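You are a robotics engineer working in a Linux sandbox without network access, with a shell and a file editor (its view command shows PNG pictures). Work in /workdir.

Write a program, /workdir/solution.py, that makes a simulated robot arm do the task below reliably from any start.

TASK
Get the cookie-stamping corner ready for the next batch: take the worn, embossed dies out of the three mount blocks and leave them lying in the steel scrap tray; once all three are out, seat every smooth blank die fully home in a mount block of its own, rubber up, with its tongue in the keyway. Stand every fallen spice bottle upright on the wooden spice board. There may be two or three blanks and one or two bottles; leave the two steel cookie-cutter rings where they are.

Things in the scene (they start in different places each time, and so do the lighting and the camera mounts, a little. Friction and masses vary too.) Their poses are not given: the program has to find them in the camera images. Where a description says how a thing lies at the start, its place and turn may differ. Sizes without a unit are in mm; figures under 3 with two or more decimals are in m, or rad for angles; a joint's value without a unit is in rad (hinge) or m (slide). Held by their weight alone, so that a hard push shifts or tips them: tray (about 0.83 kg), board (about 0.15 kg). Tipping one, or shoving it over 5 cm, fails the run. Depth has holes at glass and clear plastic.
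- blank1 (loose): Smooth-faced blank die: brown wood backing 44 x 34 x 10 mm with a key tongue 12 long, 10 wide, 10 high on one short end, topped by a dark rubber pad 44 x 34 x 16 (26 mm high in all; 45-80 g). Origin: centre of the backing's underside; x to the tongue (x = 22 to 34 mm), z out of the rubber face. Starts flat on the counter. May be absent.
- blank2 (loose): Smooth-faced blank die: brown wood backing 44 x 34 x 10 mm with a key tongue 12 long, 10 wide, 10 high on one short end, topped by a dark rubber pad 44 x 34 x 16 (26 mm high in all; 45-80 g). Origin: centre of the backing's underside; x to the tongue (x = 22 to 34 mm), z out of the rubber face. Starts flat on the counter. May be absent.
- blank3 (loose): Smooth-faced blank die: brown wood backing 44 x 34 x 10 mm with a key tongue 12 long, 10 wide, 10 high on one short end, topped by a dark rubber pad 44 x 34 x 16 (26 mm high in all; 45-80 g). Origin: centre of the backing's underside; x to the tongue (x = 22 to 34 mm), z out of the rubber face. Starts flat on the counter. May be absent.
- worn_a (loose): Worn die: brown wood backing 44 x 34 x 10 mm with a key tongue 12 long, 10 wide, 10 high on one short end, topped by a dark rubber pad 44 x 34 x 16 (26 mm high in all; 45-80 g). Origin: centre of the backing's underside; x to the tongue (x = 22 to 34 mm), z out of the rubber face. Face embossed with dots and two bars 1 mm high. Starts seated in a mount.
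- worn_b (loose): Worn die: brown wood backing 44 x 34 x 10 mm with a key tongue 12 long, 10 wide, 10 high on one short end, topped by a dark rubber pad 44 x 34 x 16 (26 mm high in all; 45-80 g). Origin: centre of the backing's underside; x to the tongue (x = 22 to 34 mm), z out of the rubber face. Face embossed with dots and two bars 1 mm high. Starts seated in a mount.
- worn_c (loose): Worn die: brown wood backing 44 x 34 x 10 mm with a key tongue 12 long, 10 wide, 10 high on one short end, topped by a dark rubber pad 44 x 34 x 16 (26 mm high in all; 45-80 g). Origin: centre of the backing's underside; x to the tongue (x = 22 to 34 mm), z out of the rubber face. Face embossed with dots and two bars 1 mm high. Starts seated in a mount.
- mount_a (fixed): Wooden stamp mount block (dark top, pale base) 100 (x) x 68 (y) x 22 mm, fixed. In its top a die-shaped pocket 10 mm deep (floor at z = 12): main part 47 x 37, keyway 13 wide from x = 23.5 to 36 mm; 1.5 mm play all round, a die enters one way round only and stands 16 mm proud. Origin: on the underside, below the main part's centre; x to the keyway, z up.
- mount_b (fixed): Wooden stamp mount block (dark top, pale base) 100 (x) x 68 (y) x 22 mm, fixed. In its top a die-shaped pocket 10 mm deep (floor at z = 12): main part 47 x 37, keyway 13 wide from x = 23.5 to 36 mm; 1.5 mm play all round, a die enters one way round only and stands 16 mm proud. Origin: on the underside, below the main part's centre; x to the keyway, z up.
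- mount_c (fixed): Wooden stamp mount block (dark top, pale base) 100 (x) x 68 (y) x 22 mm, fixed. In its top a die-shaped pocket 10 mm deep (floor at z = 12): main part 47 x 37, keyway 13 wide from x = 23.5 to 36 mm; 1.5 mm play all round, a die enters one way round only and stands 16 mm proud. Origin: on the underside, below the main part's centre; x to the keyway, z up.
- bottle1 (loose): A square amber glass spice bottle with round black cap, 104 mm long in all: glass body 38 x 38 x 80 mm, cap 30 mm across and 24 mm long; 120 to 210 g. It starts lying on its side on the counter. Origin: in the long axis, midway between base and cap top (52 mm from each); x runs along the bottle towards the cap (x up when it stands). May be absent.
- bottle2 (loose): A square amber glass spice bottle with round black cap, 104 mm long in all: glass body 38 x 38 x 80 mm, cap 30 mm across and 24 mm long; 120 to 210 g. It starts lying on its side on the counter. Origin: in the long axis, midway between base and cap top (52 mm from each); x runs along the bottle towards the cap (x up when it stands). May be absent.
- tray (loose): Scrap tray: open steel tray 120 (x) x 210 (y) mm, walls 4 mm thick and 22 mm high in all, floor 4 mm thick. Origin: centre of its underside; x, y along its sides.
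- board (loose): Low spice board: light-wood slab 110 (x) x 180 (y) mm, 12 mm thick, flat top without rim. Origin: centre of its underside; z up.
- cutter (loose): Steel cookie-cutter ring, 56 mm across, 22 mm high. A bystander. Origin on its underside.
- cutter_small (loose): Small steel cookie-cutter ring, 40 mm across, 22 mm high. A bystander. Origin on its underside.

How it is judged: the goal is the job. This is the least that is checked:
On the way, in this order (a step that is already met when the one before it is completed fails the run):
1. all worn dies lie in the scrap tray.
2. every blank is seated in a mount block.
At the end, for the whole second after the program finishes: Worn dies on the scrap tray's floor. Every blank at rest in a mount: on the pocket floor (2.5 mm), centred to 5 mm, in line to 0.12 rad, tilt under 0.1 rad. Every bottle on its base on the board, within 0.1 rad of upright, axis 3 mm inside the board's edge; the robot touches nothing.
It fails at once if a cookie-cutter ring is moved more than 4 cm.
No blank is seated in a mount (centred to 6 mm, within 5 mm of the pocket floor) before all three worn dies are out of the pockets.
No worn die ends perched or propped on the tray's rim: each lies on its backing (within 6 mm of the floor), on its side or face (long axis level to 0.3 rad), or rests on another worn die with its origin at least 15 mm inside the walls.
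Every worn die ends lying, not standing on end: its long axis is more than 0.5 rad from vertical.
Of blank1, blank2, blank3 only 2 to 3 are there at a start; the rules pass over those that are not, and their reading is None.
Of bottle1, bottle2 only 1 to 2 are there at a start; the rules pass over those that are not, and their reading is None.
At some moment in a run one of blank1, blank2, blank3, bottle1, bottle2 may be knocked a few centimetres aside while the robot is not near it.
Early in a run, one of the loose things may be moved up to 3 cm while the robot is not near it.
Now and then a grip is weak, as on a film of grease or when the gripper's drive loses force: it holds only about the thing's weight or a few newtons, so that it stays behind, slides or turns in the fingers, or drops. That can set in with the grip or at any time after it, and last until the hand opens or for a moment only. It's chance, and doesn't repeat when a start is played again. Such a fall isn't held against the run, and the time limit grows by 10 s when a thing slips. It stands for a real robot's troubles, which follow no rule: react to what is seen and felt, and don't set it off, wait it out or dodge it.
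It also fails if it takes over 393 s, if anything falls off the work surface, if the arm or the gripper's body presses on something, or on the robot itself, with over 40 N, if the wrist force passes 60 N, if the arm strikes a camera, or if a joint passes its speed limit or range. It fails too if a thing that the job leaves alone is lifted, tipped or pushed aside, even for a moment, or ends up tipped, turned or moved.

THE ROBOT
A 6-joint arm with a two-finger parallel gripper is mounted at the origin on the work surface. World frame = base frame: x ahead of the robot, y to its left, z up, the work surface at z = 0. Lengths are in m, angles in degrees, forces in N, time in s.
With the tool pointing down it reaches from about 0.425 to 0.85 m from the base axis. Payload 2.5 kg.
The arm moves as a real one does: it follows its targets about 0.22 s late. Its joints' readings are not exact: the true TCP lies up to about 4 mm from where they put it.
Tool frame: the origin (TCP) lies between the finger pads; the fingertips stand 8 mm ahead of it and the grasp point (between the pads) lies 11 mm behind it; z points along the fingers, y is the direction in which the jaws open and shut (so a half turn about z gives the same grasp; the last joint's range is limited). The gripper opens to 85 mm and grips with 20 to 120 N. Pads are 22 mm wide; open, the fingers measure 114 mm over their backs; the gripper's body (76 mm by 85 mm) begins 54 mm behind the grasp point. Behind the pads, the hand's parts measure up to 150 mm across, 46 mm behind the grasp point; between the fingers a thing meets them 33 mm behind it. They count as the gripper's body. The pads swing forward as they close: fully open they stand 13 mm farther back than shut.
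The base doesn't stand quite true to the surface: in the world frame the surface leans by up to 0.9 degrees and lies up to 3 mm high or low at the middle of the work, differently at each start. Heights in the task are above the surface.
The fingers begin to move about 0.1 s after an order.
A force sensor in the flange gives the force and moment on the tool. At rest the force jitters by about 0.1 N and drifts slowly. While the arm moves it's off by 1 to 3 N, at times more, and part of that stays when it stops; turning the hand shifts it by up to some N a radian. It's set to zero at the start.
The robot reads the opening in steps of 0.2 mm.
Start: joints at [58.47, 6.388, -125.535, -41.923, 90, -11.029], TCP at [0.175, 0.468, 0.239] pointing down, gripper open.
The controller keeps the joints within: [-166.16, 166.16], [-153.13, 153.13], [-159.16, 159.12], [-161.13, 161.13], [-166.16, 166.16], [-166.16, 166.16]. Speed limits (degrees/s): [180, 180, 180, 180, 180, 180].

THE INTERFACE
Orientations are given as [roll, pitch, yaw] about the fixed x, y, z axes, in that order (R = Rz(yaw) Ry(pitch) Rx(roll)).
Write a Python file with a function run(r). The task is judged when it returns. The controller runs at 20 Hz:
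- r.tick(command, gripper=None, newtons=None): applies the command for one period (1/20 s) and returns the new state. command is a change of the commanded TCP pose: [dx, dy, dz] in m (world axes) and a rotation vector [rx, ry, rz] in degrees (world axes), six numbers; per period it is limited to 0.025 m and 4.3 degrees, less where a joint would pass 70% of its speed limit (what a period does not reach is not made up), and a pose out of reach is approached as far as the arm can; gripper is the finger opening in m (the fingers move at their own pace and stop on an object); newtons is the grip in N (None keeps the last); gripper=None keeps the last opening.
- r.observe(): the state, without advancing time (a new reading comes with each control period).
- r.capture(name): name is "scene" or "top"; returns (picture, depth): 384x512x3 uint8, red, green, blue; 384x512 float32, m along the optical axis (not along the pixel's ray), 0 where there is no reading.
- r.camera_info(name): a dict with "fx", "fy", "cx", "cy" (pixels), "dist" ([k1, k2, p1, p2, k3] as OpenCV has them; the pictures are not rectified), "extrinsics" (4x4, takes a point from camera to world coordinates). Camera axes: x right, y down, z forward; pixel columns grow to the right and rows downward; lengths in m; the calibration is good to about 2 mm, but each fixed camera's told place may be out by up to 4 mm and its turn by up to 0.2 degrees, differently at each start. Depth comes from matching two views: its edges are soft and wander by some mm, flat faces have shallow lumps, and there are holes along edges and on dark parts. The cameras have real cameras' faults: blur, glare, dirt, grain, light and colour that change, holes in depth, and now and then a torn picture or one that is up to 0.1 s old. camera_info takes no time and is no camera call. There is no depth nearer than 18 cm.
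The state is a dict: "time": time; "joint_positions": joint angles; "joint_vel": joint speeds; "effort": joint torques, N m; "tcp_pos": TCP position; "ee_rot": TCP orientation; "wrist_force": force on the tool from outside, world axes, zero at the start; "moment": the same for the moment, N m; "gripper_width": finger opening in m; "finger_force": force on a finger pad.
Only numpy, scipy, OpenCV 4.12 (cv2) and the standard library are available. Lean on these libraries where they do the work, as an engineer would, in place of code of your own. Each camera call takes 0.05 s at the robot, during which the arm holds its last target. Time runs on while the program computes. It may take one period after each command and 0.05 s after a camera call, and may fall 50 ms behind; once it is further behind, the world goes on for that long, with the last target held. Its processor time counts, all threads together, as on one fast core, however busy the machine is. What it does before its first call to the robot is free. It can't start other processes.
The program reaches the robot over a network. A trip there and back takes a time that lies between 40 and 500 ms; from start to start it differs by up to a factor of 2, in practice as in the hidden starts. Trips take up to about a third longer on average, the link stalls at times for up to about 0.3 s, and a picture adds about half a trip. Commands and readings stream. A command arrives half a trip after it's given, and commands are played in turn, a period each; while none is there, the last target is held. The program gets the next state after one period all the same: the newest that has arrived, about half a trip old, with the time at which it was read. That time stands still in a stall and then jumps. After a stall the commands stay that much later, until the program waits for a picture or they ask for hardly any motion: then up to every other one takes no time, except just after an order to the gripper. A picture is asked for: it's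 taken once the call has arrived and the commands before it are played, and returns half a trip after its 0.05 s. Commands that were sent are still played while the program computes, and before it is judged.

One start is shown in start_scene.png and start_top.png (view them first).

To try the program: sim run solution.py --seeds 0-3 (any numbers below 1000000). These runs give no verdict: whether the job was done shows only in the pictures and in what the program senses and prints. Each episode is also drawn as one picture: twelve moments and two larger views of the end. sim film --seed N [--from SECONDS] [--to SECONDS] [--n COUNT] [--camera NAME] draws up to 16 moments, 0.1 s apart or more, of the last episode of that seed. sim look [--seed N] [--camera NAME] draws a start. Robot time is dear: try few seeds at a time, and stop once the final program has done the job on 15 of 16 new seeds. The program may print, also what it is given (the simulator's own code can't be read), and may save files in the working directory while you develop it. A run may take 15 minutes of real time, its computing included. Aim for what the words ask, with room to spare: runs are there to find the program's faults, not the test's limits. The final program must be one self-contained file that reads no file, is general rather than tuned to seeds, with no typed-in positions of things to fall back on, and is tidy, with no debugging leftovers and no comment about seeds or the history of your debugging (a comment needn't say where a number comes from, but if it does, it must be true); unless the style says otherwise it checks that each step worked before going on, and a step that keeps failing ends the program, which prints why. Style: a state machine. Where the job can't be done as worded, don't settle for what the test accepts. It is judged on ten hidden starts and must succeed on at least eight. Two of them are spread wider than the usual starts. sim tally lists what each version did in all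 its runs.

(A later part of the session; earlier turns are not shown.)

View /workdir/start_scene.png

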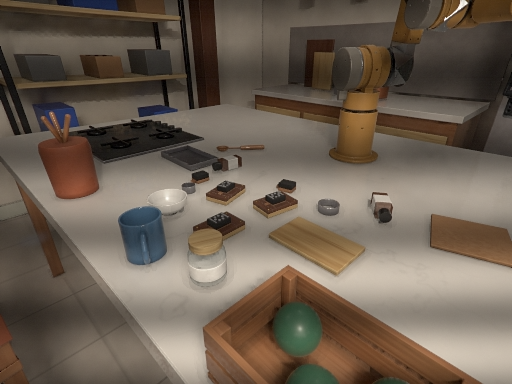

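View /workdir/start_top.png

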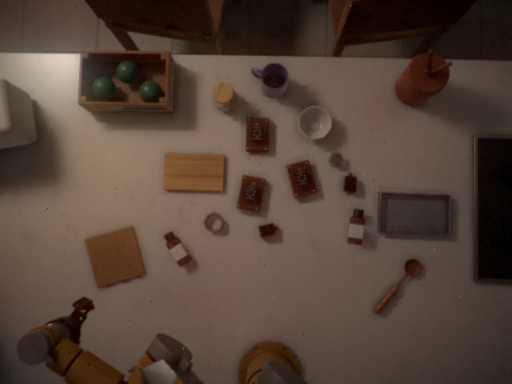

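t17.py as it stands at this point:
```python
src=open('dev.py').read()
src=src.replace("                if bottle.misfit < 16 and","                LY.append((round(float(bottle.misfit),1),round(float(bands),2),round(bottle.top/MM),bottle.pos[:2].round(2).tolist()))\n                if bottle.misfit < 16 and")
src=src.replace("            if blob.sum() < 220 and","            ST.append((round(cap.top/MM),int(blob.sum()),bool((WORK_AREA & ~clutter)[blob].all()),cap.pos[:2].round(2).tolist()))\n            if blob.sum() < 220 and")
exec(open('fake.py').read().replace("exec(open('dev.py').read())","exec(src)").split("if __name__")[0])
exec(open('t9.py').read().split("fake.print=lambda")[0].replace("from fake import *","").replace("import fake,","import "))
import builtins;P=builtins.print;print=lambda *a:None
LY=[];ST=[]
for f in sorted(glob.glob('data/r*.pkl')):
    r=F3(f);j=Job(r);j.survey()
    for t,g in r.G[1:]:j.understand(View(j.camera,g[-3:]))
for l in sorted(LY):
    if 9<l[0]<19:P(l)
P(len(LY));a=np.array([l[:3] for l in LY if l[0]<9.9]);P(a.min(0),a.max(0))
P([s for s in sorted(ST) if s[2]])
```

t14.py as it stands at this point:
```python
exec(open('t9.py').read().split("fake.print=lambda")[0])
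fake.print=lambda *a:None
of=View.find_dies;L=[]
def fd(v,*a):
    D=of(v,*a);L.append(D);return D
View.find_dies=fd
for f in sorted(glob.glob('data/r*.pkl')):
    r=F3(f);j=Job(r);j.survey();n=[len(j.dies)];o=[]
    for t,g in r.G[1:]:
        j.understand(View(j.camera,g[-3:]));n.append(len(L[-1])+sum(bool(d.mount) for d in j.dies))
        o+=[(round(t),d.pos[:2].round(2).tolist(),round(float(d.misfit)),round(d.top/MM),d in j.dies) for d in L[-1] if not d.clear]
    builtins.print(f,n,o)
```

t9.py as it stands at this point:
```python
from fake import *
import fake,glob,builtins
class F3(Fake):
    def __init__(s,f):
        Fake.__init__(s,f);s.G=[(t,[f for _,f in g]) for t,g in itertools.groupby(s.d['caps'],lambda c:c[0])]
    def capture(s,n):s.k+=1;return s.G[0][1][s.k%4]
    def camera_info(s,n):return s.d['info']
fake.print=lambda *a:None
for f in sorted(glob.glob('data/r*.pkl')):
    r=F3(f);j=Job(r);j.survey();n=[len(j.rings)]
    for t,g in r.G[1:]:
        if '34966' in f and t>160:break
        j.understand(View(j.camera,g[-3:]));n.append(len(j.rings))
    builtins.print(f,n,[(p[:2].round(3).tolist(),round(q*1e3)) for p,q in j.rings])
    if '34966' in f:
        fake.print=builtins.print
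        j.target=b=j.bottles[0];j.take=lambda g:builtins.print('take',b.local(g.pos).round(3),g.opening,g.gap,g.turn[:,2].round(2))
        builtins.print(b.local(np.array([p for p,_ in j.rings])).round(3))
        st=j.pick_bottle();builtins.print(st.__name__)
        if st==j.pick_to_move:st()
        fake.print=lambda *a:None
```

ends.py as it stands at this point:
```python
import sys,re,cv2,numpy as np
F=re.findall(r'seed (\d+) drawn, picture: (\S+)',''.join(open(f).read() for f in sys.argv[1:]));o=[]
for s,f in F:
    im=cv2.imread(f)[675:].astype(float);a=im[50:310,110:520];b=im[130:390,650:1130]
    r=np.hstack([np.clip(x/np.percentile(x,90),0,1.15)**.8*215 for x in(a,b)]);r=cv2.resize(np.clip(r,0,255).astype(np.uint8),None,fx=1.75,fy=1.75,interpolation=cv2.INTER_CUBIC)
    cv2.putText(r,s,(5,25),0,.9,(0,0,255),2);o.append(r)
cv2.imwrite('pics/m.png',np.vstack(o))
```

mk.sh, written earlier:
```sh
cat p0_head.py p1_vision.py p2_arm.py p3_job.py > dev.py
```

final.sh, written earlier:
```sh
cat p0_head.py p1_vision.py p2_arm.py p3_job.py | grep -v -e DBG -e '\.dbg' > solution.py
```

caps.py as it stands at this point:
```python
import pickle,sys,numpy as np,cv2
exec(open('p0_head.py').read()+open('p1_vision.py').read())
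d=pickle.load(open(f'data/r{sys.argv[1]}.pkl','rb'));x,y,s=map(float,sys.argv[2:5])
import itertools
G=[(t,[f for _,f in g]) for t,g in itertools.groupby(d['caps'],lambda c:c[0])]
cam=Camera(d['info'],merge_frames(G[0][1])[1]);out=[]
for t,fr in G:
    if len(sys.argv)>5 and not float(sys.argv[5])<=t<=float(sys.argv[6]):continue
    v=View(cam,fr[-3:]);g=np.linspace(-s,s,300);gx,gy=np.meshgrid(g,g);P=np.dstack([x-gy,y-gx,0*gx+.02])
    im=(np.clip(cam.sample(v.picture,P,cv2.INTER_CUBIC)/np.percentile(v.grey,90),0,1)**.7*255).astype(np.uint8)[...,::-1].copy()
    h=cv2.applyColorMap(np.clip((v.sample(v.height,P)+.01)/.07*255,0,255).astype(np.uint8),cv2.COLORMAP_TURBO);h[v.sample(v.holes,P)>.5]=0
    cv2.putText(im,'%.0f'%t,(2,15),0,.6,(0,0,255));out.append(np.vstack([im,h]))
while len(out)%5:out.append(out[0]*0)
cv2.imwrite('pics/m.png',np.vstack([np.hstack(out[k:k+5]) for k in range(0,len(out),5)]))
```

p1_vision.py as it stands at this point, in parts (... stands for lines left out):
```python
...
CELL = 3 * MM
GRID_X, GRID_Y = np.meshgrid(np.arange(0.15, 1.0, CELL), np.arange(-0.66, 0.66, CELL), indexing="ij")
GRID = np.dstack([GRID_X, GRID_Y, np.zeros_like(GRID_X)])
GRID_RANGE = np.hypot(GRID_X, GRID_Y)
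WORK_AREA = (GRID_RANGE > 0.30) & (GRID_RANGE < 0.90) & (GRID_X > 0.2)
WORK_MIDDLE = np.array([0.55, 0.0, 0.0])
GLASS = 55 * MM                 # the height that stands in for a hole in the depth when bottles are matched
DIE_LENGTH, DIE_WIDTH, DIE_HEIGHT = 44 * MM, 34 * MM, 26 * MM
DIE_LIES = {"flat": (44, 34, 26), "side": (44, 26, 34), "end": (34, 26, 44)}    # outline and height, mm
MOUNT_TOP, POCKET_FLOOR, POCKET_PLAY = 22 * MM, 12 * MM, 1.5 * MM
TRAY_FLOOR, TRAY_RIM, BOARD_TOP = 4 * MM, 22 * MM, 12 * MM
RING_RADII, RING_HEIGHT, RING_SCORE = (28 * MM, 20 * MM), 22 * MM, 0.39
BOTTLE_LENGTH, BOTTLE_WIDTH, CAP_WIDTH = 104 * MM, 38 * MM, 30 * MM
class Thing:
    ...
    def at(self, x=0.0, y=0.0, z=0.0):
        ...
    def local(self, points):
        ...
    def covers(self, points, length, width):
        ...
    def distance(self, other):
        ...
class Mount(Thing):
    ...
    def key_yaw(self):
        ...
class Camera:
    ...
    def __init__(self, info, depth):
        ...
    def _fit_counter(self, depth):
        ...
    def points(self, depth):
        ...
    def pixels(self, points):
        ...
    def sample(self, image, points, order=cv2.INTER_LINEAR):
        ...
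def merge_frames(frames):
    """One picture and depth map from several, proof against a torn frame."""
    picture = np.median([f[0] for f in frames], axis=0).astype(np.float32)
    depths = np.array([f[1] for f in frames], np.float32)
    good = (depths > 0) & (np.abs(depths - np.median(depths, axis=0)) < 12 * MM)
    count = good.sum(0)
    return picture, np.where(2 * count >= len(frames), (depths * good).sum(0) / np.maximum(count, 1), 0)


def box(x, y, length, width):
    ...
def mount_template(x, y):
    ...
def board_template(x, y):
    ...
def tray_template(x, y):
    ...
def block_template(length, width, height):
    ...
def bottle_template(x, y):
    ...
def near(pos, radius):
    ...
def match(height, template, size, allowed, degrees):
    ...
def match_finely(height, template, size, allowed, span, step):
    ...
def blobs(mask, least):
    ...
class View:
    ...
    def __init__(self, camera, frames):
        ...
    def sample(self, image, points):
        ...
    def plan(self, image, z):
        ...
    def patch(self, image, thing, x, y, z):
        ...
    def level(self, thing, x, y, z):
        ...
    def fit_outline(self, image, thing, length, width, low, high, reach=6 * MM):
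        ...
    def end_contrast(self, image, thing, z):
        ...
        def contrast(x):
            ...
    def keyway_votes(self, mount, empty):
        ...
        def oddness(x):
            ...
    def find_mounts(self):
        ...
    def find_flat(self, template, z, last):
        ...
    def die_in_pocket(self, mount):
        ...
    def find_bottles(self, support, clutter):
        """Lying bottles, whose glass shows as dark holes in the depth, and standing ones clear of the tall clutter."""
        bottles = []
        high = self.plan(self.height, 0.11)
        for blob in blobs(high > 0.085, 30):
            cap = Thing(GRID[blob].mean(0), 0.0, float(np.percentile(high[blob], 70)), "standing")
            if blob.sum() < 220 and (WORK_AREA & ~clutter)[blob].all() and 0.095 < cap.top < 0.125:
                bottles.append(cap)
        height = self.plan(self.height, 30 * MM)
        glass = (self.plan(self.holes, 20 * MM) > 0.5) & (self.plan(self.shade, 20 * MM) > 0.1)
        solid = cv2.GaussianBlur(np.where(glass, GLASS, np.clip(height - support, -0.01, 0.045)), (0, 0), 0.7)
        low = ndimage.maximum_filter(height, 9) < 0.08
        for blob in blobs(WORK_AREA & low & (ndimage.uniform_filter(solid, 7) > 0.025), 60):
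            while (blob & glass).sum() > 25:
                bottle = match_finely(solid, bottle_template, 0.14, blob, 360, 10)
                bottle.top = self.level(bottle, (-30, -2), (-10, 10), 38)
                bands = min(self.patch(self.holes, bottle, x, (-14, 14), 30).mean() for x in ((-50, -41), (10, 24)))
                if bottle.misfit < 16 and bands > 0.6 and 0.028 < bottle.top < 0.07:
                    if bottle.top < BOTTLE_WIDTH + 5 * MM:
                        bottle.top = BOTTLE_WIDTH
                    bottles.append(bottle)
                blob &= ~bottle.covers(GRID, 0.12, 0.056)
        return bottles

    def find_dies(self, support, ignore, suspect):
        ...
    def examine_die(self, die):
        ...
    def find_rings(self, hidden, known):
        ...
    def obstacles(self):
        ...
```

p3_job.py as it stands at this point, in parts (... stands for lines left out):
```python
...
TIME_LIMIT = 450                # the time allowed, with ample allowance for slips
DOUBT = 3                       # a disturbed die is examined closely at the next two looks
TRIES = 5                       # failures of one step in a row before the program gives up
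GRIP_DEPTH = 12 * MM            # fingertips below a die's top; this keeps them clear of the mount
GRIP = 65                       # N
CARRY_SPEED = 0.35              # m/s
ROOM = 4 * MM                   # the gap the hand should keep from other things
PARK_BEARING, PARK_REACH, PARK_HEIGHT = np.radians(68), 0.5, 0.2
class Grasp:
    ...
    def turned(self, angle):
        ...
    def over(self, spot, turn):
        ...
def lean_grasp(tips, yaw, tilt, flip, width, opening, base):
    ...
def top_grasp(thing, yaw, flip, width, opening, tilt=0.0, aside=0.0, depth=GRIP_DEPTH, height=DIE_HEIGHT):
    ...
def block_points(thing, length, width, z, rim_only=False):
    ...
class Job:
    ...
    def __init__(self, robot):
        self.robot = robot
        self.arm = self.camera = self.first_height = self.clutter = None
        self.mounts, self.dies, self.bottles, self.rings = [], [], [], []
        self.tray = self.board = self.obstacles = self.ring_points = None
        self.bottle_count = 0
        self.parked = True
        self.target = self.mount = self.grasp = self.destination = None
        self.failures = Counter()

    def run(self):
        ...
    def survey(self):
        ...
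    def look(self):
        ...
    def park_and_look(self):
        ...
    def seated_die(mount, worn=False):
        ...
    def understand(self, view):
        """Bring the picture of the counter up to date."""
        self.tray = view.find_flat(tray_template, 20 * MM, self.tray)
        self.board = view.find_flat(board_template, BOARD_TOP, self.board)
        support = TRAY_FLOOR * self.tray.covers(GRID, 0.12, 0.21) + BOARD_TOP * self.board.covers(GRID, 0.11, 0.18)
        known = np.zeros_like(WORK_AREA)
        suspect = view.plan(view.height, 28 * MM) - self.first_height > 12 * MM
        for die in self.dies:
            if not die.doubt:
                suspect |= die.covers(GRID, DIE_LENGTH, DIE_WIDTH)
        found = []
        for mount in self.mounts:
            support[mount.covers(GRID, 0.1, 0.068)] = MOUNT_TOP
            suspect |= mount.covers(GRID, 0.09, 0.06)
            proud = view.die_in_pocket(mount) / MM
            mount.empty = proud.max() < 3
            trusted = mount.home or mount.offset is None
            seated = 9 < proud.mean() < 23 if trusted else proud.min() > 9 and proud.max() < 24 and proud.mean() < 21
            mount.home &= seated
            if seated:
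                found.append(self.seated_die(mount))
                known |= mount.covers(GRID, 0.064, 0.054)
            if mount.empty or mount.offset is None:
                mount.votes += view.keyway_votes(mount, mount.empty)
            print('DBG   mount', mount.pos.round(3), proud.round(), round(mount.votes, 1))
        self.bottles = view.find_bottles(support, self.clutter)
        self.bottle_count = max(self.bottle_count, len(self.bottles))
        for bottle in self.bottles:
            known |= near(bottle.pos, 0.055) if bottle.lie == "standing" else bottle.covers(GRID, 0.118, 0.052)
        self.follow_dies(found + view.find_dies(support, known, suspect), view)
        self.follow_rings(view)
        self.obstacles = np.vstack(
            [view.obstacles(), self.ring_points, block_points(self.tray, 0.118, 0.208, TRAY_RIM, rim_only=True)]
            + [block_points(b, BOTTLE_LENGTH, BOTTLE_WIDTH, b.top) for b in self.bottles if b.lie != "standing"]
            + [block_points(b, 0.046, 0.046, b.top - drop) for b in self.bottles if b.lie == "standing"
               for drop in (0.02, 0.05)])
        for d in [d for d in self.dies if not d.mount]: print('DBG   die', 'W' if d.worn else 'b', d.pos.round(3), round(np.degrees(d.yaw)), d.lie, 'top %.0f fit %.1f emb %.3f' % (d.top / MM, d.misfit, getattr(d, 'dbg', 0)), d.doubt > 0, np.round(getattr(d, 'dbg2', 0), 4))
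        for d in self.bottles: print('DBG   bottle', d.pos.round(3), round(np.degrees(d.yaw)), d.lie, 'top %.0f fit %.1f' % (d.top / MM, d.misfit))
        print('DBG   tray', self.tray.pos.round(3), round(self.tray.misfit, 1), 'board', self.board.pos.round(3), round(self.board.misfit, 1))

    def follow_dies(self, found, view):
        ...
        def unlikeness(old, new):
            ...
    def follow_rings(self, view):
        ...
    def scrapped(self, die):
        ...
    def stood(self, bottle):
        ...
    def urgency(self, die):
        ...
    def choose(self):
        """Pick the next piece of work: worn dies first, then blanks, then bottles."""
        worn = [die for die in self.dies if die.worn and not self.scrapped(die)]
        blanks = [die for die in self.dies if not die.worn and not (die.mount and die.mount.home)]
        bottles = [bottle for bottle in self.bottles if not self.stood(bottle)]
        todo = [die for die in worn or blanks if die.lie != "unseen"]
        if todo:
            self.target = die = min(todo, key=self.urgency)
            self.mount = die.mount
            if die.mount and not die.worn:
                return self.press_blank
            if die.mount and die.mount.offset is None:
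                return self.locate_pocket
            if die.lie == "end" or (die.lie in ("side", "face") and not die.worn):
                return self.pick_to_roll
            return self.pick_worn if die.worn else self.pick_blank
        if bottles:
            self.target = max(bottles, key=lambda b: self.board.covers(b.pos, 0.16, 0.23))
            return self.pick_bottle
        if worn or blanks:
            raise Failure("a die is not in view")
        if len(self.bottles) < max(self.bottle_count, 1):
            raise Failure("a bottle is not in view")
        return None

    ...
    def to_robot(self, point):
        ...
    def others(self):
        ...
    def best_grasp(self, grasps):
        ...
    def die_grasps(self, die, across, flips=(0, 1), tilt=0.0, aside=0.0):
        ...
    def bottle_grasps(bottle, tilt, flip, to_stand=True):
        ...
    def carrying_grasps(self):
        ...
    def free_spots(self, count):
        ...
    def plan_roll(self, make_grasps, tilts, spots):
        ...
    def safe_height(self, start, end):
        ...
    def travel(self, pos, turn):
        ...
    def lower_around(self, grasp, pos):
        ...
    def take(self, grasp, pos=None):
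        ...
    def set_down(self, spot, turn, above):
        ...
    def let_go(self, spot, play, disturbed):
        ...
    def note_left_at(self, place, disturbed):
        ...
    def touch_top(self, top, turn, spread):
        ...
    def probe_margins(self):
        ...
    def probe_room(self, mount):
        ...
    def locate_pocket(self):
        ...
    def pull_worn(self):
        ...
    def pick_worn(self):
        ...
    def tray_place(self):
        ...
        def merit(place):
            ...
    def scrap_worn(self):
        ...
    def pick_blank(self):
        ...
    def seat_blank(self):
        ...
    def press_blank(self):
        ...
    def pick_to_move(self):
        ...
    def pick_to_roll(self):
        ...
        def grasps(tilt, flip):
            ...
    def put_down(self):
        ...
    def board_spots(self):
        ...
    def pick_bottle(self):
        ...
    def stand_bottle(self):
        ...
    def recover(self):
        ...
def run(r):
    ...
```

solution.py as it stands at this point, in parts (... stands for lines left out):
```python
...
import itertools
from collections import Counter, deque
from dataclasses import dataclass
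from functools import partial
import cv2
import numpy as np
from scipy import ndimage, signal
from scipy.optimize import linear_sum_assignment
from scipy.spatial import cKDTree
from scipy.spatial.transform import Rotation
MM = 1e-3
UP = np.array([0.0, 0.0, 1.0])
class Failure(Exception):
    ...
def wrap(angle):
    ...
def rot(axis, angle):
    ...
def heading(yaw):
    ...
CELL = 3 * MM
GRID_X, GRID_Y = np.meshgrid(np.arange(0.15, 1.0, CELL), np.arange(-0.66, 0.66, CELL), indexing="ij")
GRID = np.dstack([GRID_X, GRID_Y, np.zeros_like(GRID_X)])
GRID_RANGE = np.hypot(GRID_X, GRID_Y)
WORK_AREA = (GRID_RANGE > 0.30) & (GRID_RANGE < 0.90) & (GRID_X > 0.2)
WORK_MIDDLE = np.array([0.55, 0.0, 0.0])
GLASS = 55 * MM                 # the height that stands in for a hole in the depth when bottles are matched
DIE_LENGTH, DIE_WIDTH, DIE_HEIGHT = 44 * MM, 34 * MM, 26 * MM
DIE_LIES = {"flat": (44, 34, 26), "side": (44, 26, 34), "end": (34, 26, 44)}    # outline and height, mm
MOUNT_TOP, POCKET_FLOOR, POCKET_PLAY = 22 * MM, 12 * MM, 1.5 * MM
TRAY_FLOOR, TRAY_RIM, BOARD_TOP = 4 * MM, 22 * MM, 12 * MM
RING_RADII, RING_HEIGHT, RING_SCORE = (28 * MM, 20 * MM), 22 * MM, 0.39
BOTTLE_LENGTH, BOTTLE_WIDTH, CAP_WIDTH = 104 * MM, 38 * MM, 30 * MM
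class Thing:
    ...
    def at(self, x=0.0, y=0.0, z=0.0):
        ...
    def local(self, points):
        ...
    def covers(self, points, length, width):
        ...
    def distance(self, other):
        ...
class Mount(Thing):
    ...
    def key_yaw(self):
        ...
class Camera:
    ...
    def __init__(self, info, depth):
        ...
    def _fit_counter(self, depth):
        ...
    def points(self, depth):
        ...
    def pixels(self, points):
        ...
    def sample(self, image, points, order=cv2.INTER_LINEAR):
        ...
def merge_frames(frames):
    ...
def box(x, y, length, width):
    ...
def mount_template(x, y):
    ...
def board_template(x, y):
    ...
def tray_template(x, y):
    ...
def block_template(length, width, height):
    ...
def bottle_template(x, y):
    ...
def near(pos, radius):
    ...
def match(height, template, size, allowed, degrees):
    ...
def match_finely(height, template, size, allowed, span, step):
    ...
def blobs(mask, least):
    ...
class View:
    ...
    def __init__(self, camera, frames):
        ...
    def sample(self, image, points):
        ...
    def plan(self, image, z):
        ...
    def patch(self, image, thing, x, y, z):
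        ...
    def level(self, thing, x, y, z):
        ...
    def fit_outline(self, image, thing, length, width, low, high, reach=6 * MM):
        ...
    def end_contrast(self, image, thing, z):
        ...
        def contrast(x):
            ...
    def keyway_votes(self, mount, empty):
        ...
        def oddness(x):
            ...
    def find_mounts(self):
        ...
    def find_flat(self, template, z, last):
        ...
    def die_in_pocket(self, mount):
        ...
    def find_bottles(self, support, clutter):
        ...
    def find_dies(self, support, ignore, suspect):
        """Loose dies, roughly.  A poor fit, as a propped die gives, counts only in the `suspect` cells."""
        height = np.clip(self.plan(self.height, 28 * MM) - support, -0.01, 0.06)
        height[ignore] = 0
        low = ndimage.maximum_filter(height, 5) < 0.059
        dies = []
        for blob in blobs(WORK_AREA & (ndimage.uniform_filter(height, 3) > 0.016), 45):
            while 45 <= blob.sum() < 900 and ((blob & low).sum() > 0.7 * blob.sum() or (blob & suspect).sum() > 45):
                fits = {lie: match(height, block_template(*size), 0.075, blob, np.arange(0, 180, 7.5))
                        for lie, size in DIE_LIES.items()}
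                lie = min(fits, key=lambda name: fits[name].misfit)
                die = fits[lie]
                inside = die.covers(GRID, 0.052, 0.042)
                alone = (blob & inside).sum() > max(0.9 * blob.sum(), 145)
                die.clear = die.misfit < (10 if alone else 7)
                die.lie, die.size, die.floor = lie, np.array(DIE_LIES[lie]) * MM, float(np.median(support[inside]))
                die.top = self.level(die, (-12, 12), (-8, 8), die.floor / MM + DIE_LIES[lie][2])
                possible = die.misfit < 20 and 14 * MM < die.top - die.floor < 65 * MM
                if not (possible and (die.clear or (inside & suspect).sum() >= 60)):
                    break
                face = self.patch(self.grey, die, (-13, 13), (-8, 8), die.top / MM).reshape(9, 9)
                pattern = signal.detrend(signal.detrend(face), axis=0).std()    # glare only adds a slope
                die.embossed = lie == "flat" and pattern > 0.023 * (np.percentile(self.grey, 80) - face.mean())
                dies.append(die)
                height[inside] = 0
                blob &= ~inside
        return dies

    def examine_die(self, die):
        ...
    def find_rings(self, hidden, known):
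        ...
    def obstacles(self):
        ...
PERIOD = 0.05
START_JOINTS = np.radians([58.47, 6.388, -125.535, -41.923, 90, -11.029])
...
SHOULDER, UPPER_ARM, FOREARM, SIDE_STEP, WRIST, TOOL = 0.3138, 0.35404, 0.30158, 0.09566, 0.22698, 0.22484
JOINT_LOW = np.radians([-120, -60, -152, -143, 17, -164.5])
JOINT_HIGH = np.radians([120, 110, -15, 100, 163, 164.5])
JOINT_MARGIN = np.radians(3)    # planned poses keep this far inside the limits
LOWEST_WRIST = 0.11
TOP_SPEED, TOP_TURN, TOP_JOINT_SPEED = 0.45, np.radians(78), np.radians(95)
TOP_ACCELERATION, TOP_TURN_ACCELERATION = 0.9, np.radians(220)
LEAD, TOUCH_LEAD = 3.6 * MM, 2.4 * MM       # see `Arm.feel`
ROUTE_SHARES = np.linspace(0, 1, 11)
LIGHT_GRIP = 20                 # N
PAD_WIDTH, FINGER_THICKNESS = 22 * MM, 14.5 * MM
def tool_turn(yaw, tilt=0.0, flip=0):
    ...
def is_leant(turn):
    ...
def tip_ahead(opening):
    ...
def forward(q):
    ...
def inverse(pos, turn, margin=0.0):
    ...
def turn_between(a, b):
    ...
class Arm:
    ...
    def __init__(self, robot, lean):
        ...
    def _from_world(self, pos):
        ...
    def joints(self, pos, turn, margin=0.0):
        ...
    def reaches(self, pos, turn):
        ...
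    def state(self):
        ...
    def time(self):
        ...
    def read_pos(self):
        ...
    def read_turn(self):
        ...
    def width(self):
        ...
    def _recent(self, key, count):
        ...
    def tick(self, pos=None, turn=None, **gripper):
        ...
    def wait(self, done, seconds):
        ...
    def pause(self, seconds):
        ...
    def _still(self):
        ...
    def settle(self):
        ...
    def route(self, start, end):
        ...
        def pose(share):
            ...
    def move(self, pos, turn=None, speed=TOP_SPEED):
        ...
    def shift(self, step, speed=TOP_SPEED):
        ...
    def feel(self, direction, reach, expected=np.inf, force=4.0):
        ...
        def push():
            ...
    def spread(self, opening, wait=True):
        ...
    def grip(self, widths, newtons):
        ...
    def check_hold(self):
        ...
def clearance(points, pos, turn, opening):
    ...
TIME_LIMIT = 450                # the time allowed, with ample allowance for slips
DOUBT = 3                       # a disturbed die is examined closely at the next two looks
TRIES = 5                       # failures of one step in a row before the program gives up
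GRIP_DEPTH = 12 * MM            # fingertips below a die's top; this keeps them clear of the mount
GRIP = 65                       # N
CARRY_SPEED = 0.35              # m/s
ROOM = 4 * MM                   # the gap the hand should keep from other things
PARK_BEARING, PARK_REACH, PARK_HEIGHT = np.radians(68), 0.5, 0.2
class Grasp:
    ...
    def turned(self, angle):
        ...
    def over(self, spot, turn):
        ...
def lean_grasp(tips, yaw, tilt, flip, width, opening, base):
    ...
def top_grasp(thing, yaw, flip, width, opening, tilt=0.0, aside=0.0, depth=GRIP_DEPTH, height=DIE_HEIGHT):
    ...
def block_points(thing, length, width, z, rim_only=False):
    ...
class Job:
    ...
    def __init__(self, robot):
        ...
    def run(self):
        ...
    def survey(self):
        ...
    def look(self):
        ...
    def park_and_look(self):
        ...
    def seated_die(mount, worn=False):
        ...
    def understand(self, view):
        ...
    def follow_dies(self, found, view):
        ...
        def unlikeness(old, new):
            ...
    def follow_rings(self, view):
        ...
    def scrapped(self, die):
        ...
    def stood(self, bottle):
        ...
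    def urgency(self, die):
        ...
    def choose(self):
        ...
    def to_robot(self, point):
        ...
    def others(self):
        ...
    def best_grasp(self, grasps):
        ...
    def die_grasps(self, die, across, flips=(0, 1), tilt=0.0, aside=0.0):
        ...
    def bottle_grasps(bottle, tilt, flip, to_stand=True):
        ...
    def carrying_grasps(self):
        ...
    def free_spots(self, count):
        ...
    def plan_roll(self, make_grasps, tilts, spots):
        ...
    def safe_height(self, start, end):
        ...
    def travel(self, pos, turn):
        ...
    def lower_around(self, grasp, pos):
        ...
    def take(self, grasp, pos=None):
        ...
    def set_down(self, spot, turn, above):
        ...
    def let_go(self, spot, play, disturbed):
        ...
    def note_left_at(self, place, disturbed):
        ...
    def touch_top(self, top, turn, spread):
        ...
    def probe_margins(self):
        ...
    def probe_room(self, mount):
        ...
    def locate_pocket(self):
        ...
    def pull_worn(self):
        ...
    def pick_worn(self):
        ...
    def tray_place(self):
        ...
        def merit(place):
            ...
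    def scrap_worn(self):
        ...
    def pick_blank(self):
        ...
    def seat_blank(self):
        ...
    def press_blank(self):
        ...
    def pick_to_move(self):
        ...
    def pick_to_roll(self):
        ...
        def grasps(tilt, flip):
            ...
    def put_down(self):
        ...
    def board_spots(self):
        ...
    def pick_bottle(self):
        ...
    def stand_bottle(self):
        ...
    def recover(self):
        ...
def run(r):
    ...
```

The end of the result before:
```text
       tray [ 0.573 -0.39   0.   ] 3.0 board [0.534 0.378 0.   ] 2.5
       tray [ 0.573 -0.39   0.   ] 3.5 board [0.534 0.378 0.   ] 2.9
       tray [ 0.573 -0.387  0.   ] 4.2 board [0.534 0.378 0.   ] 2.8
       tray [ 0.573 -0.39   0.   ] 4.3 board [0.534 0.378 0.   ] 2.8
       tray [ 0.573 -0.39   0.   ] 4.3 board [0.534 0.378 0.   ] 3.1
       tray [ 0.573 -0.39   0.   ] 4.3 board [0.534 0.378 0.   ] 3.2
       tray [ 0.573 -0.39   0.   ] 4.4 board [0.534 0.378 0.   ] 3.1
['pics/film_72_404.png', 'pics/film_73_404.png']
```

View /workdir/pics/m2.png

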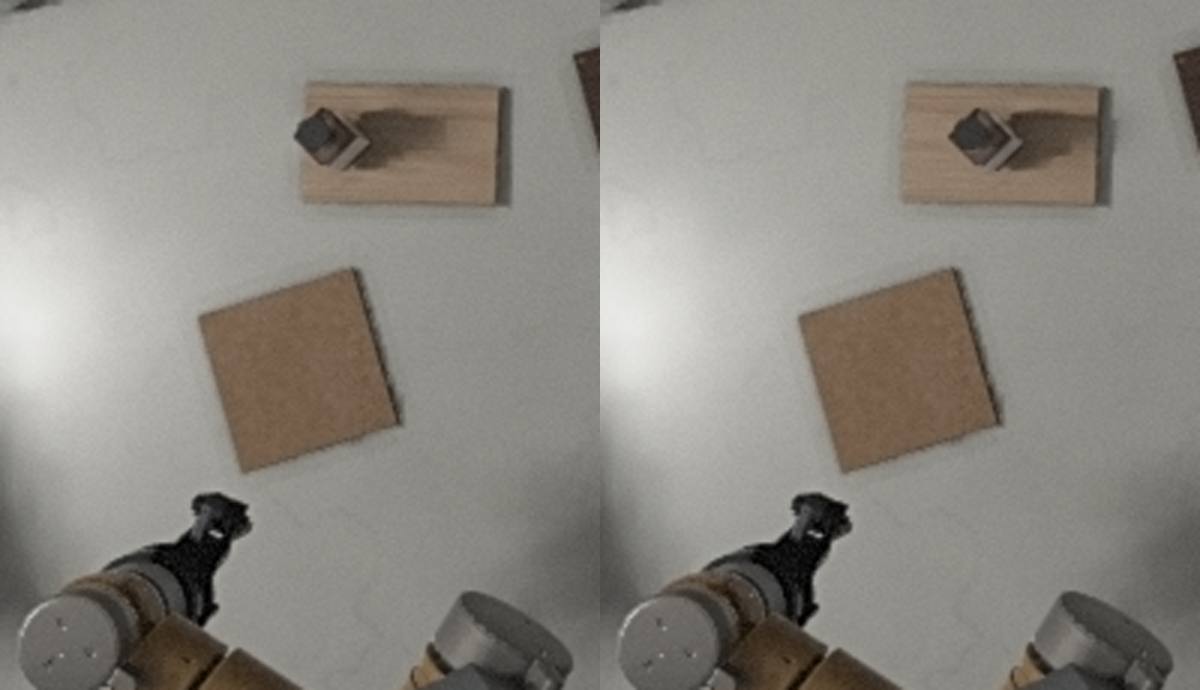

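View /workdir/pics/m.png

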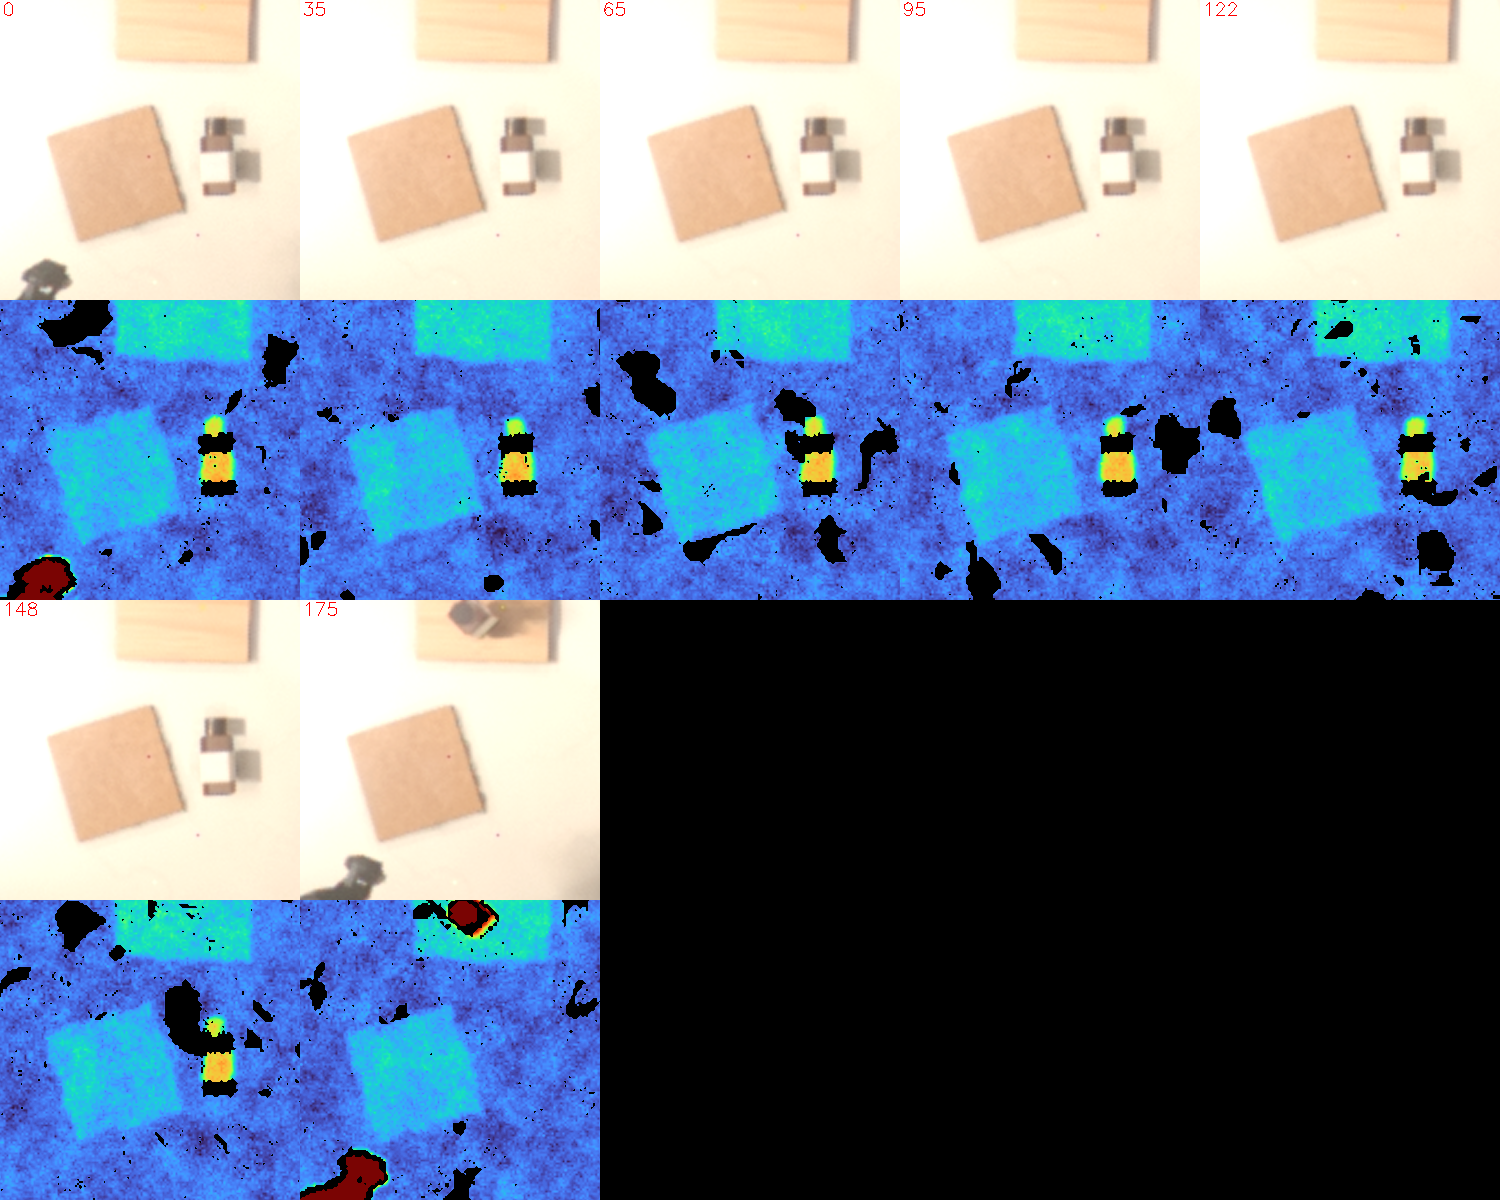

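```bash
cd /workdir && python3 - <<'E'
import pickle,numpy as np,cv2
d=pickle.load(open('data/r39291.pkl','rb'));c=[x for _,x in d['caps']]
o=[(np.dstack([c[k+i][1]>0 for i in range(3)])*255).astype(np.uint8) for k in (0,4,7,10,13,16)]
cv2.imwrite('pics/m.png',np.vstack([np.hstack(o[:3]),np.hstack(o[3:])]))
E
```

View /workdir/pics/m.png

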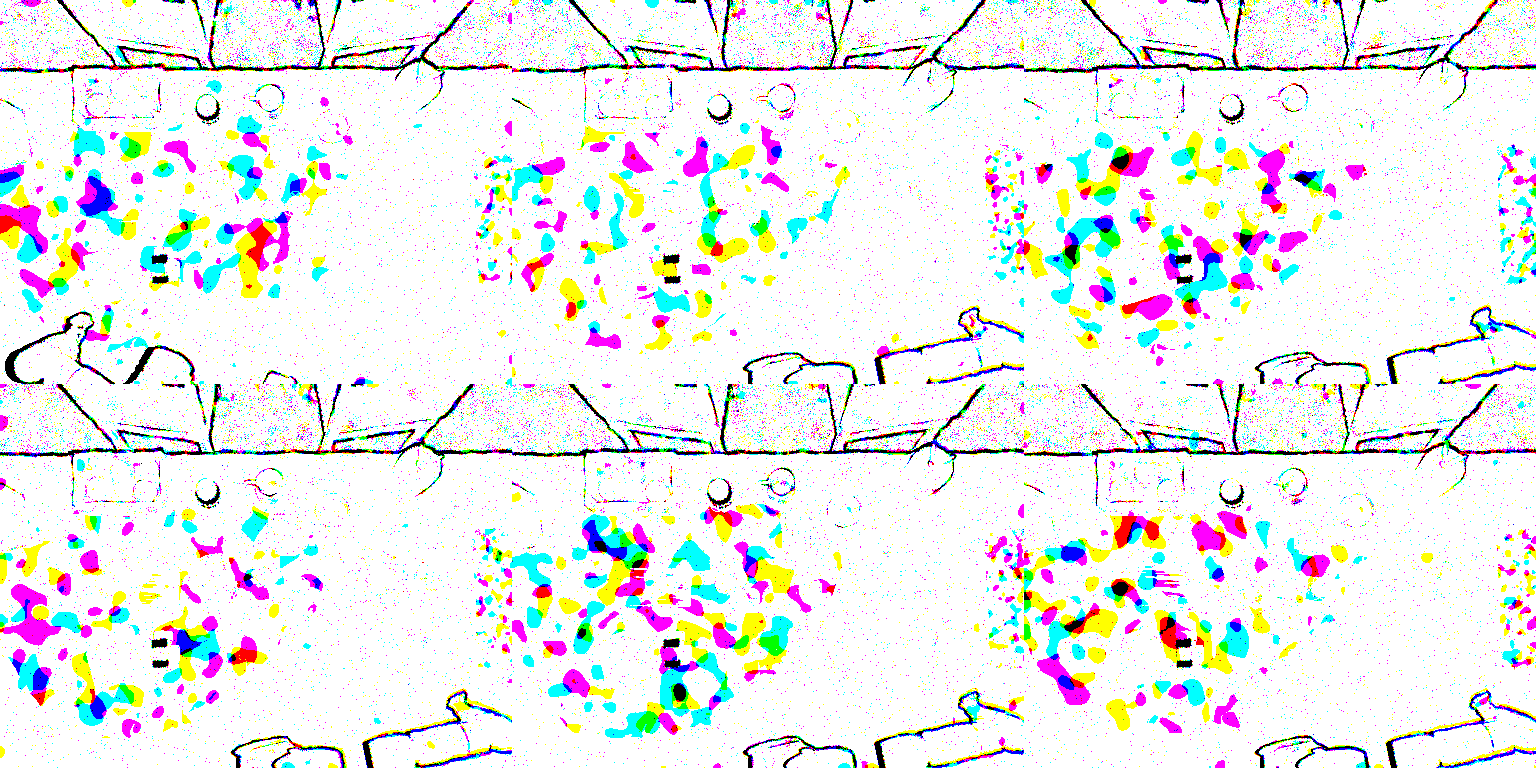

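```bash
cd /workdir && python3 - <<'E'
s=open('p1_vision.py').read()
old=s[s.index('    """One picture and depth map from several'):s.index("def box(")]
new='''    """One picture and depth map from several, proof against a torn frame and against holes that come and go."""
    picture = np.median([f[0] for f in frames], axis=0).astype(np.float32)
    depths = np.sort(np.array([f[1] for f in frames], np.float32), axis=0)
    middle = len(frames) - 1 - np.maximum((depths > 0).sum(0, keepdims=True) - 1, 0) // 2
    good = (depths > 0) & (np.abs(depths - np.take_along_axis(depths, middle, 0)) < 12 * MM)
    return picture, (depths * good).sum(0) / np.maximum(good.sum(0), 1)


'''
s=s.replace(old,new).replace("bottle.misfit < 16 and bands > 0.6","bottle.misfit < 16 and bands > 0.65");open('p1_vision.py','w').write(s)
s=open('p3_job.py').read()
s=s.replace('''        self.bottles = view.find_bottles(support, self.clutter)
        self.bottle_count = max(self.bottle_count, len(self.bottles))
''','''        before, self.bottles = self.bottles, view.find_bottles(support, self.clutter)
        self.bottle_count = max(self.bottle_count, min(len(before), len(self.bottles)))
''')
s=s.replace('''        self.bottle_count = 0
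''','''        self.bottle_count = 0       # the most that two looks in a row have shown
''')
s=s.replace('''        if bottles:
            self.target = max''','''        if len(self.bottles) > self.bottle_count:
            return self.look
        if bottles:
            self.target = max''')
open('p3_job.py','w').write(s)
E
sh mk.sh; (python3 t17.py > /tmp/o17 &  python3 t14.py > /tmp/o14 & python3 t9.py >/tmp/o9 & python3 t13.py > /tmp/o13; wait); head -8 /tmp/o17; tail -3 /tmp/o17 | cut -c1-1500; awk -F'[(,]' '$3>0.4 && $2>11' /tmp/o17 | head -5|cut -c1-100; cat /tmp/o14; cut -c1-70 /tmp/o9; head -14 /tmp/o13
```

```text
(9.2, 1.0, 39, [0.43, 0.38])
231
[ 5.    0.97 33.  ] [ 9.2  1.  41. ]
[(111, 108, True, [0.47, -0.44]), (112, 99, True, [0.54, 0.19]), (112, 103, True, [0.52, 0.36]), (112, 108, True, [0.6, 0.32]), (112, 117, True, [0.67, -0.3]), (112, 121, True, [0.67, -0.3]), (113, 104, True, [0.53, 0.28]), (113, 106, True, [0.53, 0.28]), (113, 108, True, [0.47, -0.44]), (113, 108, True, [0.47, -0.41]), (113, 108, True, [0.6, 0.32]), (113, 109, True, [0.59, -0.27]), (113, 113, True, [0.48, -0.35]), (113, 115, True, [0.55, -0.38]), (113, 119, True, [0.58, -0.38]), (113, 130, True, [0.6, 0.39]), (114, 100, True, [0.67, -0.21]), (114, 107, True, [0.59, -0.27]), (114, 108, True, [0.47, -0.41]), (114, 108, True, [0.53, 0.26]), (114, 113, True, [0.53, 0.38]), (114, 113, True, [0.54, 0.45]), (114, 114, True, [0.61, 0.3]), (114, 115, True, [0.52, 0.4]), (114, 116, True, [0.61, 0.23]), (114, 120, True, [0.58, 0.39]), (115, 111, True, [0.47, -0.32]), (115, 117, True, [0.51, 0.36]), (115, 118, True, [0.51, 0.36]), (115, 123, True, [0.54, 0.46]), (116, 101, True, [0.51, -0.31]), (116, 102, True, [0.6, -0.17]), (116, 123, True, [0.55, 0.4])]
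231
[ 5.    0.97 33.  ] [ 9.2  1.  41. ]
[(111, 108, True, [0.47, -0.44]), (112, 99, True, [0.54, 0.19]), (112, 103, True, [0.52, 0.36]), (112, 108, True, [0.6, 0.32]), (112, 117, True, [0.67, -0.3]), (112, 121, True, [0.67, -0.3]), (113, 104, True, [0.53, 0.28]), (113, 106, True, [0.53, 0.28]), (113, 108, True, [0.47, -0.44]), (113, 108, True, [0.47, -0.41]), (113, 108, True, [0.6, 0.32]), (113, 109, True, [0.59, -0.27]), (113, 113, True, [0.48, -0.35]), (113, 115, True, [0.55, -0.38]), (113, 119, True, [0.58, -0.38]), (113, 130, True, [0.6, 0.39]), (114, 100, True, [0.67, -0.21]), (114, 107, True, [0.59, -0.27]), (114, 108, True, [0.47, -0.41]), (114, 108, True, [0.53, 0.26]), (114, 113, True, [0.53, 0.38]), (114, 113, True, [0.54, 0.45]), (114, 114, True, [0.61, 0.3]), (114, 115, True, [0.52, 0.4]), (114, 116, True, [0.61, 0.23]), (114, 120, True, [0.58, 0.39]), (115, 111, True, [0.47, -0.32]), (115, 117, True, [0.51, 0.36]), (115, 118, True, [0.51, 0.36]), (115, 123, True, [0.54, 0.46]), (116, 101, True, [0.51, -0.31]), (116, 102, True, [0.6, -0.17]), (116, 123, True, [0.55, 0.4])]
[(111, 108, True, [0.47, -0.44]), (112, 99, True, [0.54, 0.19]), (112, 103, True, [0.52, 0.36]), (11
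data/r11811.pkl [5, 5, 5, 5, 5, 5, 5, 5] []
data/r3028.pkl [5, 5, 5, 5, 5, 5, 5] []
data/r34966.pkl [5, 5, 5, 5, 5, 5, 5, 5] []
data/r39291.pkl [5, 5, 5, 5, 5, 5, 5] []
data/r40313.pkl [5, 5, 5, 5, 5, 5] [(101, [0.59, -0.38], 8, 44, True)]
data/r43356.pkl [5, 5, 5, 5, 5, 5, 5, 5, 5, 5] []
data/r47648.pkl [5, 5, 5, 5, 5, 5, 5, 5, 5, 5] []
data/r50474.pkl [6, 6, 6, 6, 6, 6, 6, 6, 6, 6] []
data/r60779.pkl [5, 5, 5, 5, 5, 5, 5, 5, 5] []
data/r61620.pkl [6, 6, 6, 6, 6, 6, 6, 6, 6, 6, 6] []
data/r6228.pkl [6, 6, 6, 6, 5, 6, 6, 6, 6, 6] [(110, [0.54, -0.24], 9, 30, True), (140, [0.54, -0.24], 9, 30, True), (170, [0.54, -0.24], 9, 30, True), (199, [0.54, -0.24], 9, 30, True), (218, [0.54, -0.24], 9, 30, True)]
data/r63333.pkl [6, 6, 6, 6, 6, 6, 6, 6, 6, 6, 6] []
data/r70945.pkl [5, 5, 5, 5, 5, 5, 5, 5, 5] []
data/r73939.pkl [6, 6, 6, 6, 6, 6, 6, 6, 6, 6, 6, 6] []
data/r7425.pkl [5, 5, 5, 5, 5, 5, 5, 5, 5] []
data/r81573.pkl [5, 5, 5, 5, 5, 5, 5, 5, 5, 5, 5, 5] []
data/r91479.pkl [6, 6, 6, 6, 6, 6, 6, 6, 6, 6, 6, 6, 6] []
data/r91560.pkl [6, 6, 6, 6, 6, 6, 6, 6, 6, 6, 6, 6] []
data/r98168.pkl [6, 6, 6, 6, 6, 6, 6, 6] []
data/r11811.pkl [3, 3, 3, 3, 3, 3, 3, 3] [([0.396, 0.0], 20), ([0.558,
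data/r3028.pkl [3, 3, 3, 3, 3, 3, 3] [([0.474, -0.036], 28), ([0.675, 
data/r34966.pkl [3, 3, 3, 3, 3] [([0.549, 0.024], 28), ([0.426, -0.507
[[ 0.118  0.145  0.   ]
 [ 0.014 -0.39   0.   ]
 [ 0.008  0.036  0.   ]]
pick_to_move
take [-0.011  0.     0.032] 0.06 0.004000000000000002 [-0. -0. -1.]
data/r39291.pkl [3, 3, 3, 3, 3, 3, 3] [([0.504, 0.117], 28), ([0.465, 
data/r40313.pkl [3, 3, 3, 3, 3, 3] [([0.513, -0.207], 20), ([0.534, 0.
data/r43356.pkl [3, 3, 3, 3, 3, 3, 3, 3, 3, 3] [([0.66, 0.081], 28), (
data/r47648.pkl [3, 3, 3, 3, 3, 3, 3, 3, 3, 3] [([0.408, -0.486], 20),
data/r50474.pkl [3, 3, 3, 3, 3, 3, 3, 3, 3, 3] [([0.432, -0.501], 20),
data/r60779.pkl [3, 3, 3, 3, 3, 3, 3, 3, 3] [([0.48, -0.12], 20), ([0.
data/r61620.pkl [3, 3, 3, 3, 3, 3, 3, 3, 3, 3, 3] [([0.522, -0.003], 2
data/r6228.pkl [3, 3, 3, 3, 3, 3, 3, 3, 3, 3] [([0.405, -0.453], 20), 
data/r63333.pkl [3, 3, 3, 3, 3, 3, 3, 3, 3, 3, 3] [([0.543, -0.075], 2
data/r70945.pkl [3, 3, 3, 3, 3, 3, 3, 3, 3] [([0.393, -0.519], 20), ([
data/r73939.pkl [3, 3, 3, 3, 3, 3, 3, 3, 3, 3, 3, 3] [([0.519, 0.09], 
data/r7425.pkl [3, 3, 3, 3, 3, 3, 4, 4, 4] [([0.561, 0.081], 28), ([0.
data/r81573.pkl [3, 3, 3, 3, 3, 3, 3, 3, 3, 3, 3, 3] [([0.687, 0.0], 2
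data/r91479.pkl [3, 3, 3, 3, 3, 3, 3, 3, 3, 3, 3, 3, 3] [([0.51, -0.18
data/r91560.pkl [3, 3, 3, 3, 3, 3, 3, 3, 3, 3, 3, 3] [([0.588, 0.093],
data/r98168.pkl [3, 3, 3, 3, 3, 3, 3, 3] [([0.402, -0.174], 20), ([0.4
mounts [ 3.2  3.5  3.6 11.4] [ 4.   4.6  4.8 13. ] bottles [5.  7.  8.3 9.2]
real 705 [[  3.3   100.      0.52 ]
 [  3.404 113.08    0.98 ]
 [  4.3   146.      1.   ]
 [  6.7   186.96    1.   ]
 [  9.1   311.      1.   ]]
(False, 9.0, 83, 0.96, [0.54, -0.62])
(False, 9.0, 100, 0.92, [0.59, -0.66])
(False, 9.5, 89, 1.0, [0.58, -0.62])
(False, 9.5, 89, 1.0, [0.58, -0.62])
(False, 9.5, 95, 0.88, [0.49, -0.61])
(False, 9.6, 88, 0.97, [0.58, -0.62])
(False, 9.6, 88, 0.99, [0.53, -0.61])
(False, 9.6, 126, 0.85, [0.59, -0.62])
```

```bash
cd /workdir && python3 - <<'E'
s=open('p1_vision.py').read()
a='''                alone = (blob & inside).sum() > max(0.9 * blob.sum(), 145)
                die.clear = die.misfit < (10 if alone else 7)
'''
s=s.replace(a,'')
s=s.replace('''                possible = die.misfit < 20''','''                alone = (blob & inside).sum() > max(0.9 * blob.sum(), 145) and die.top - die.floor > 24 * MM
                die.clear = die.misfit < (10 if alone else 7)
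                possible = die.misfit < 20''')
open('p1_vision.py','w').write(s)
E
sh mk.sh; sh final.sh; python3 -c "import solution"; awk 'length>120' solution.py; grep -i -e dbg -e seed solution.py; md5sum solution.py; grep -e 'seed 40[0-3] drawn' f4.log > /tmp/a; grep -e 'seed 40[5-7] drawn' f4.log > /tmp/b; python3 ends.py /tmp/b; cp pics/m.png pics/m2.png; python3 ends.py /tmp/a; sim run solution.py --seeds 500-507 | tee f5.log | grep -v -e drawn -e printed
```

View /workdir/pics/m.png

View /workdir/pics/m2.png

```text
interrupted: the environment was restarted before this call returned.
```

```text
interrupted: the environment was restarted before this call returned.
```

```text
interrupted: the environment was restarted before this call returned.
```

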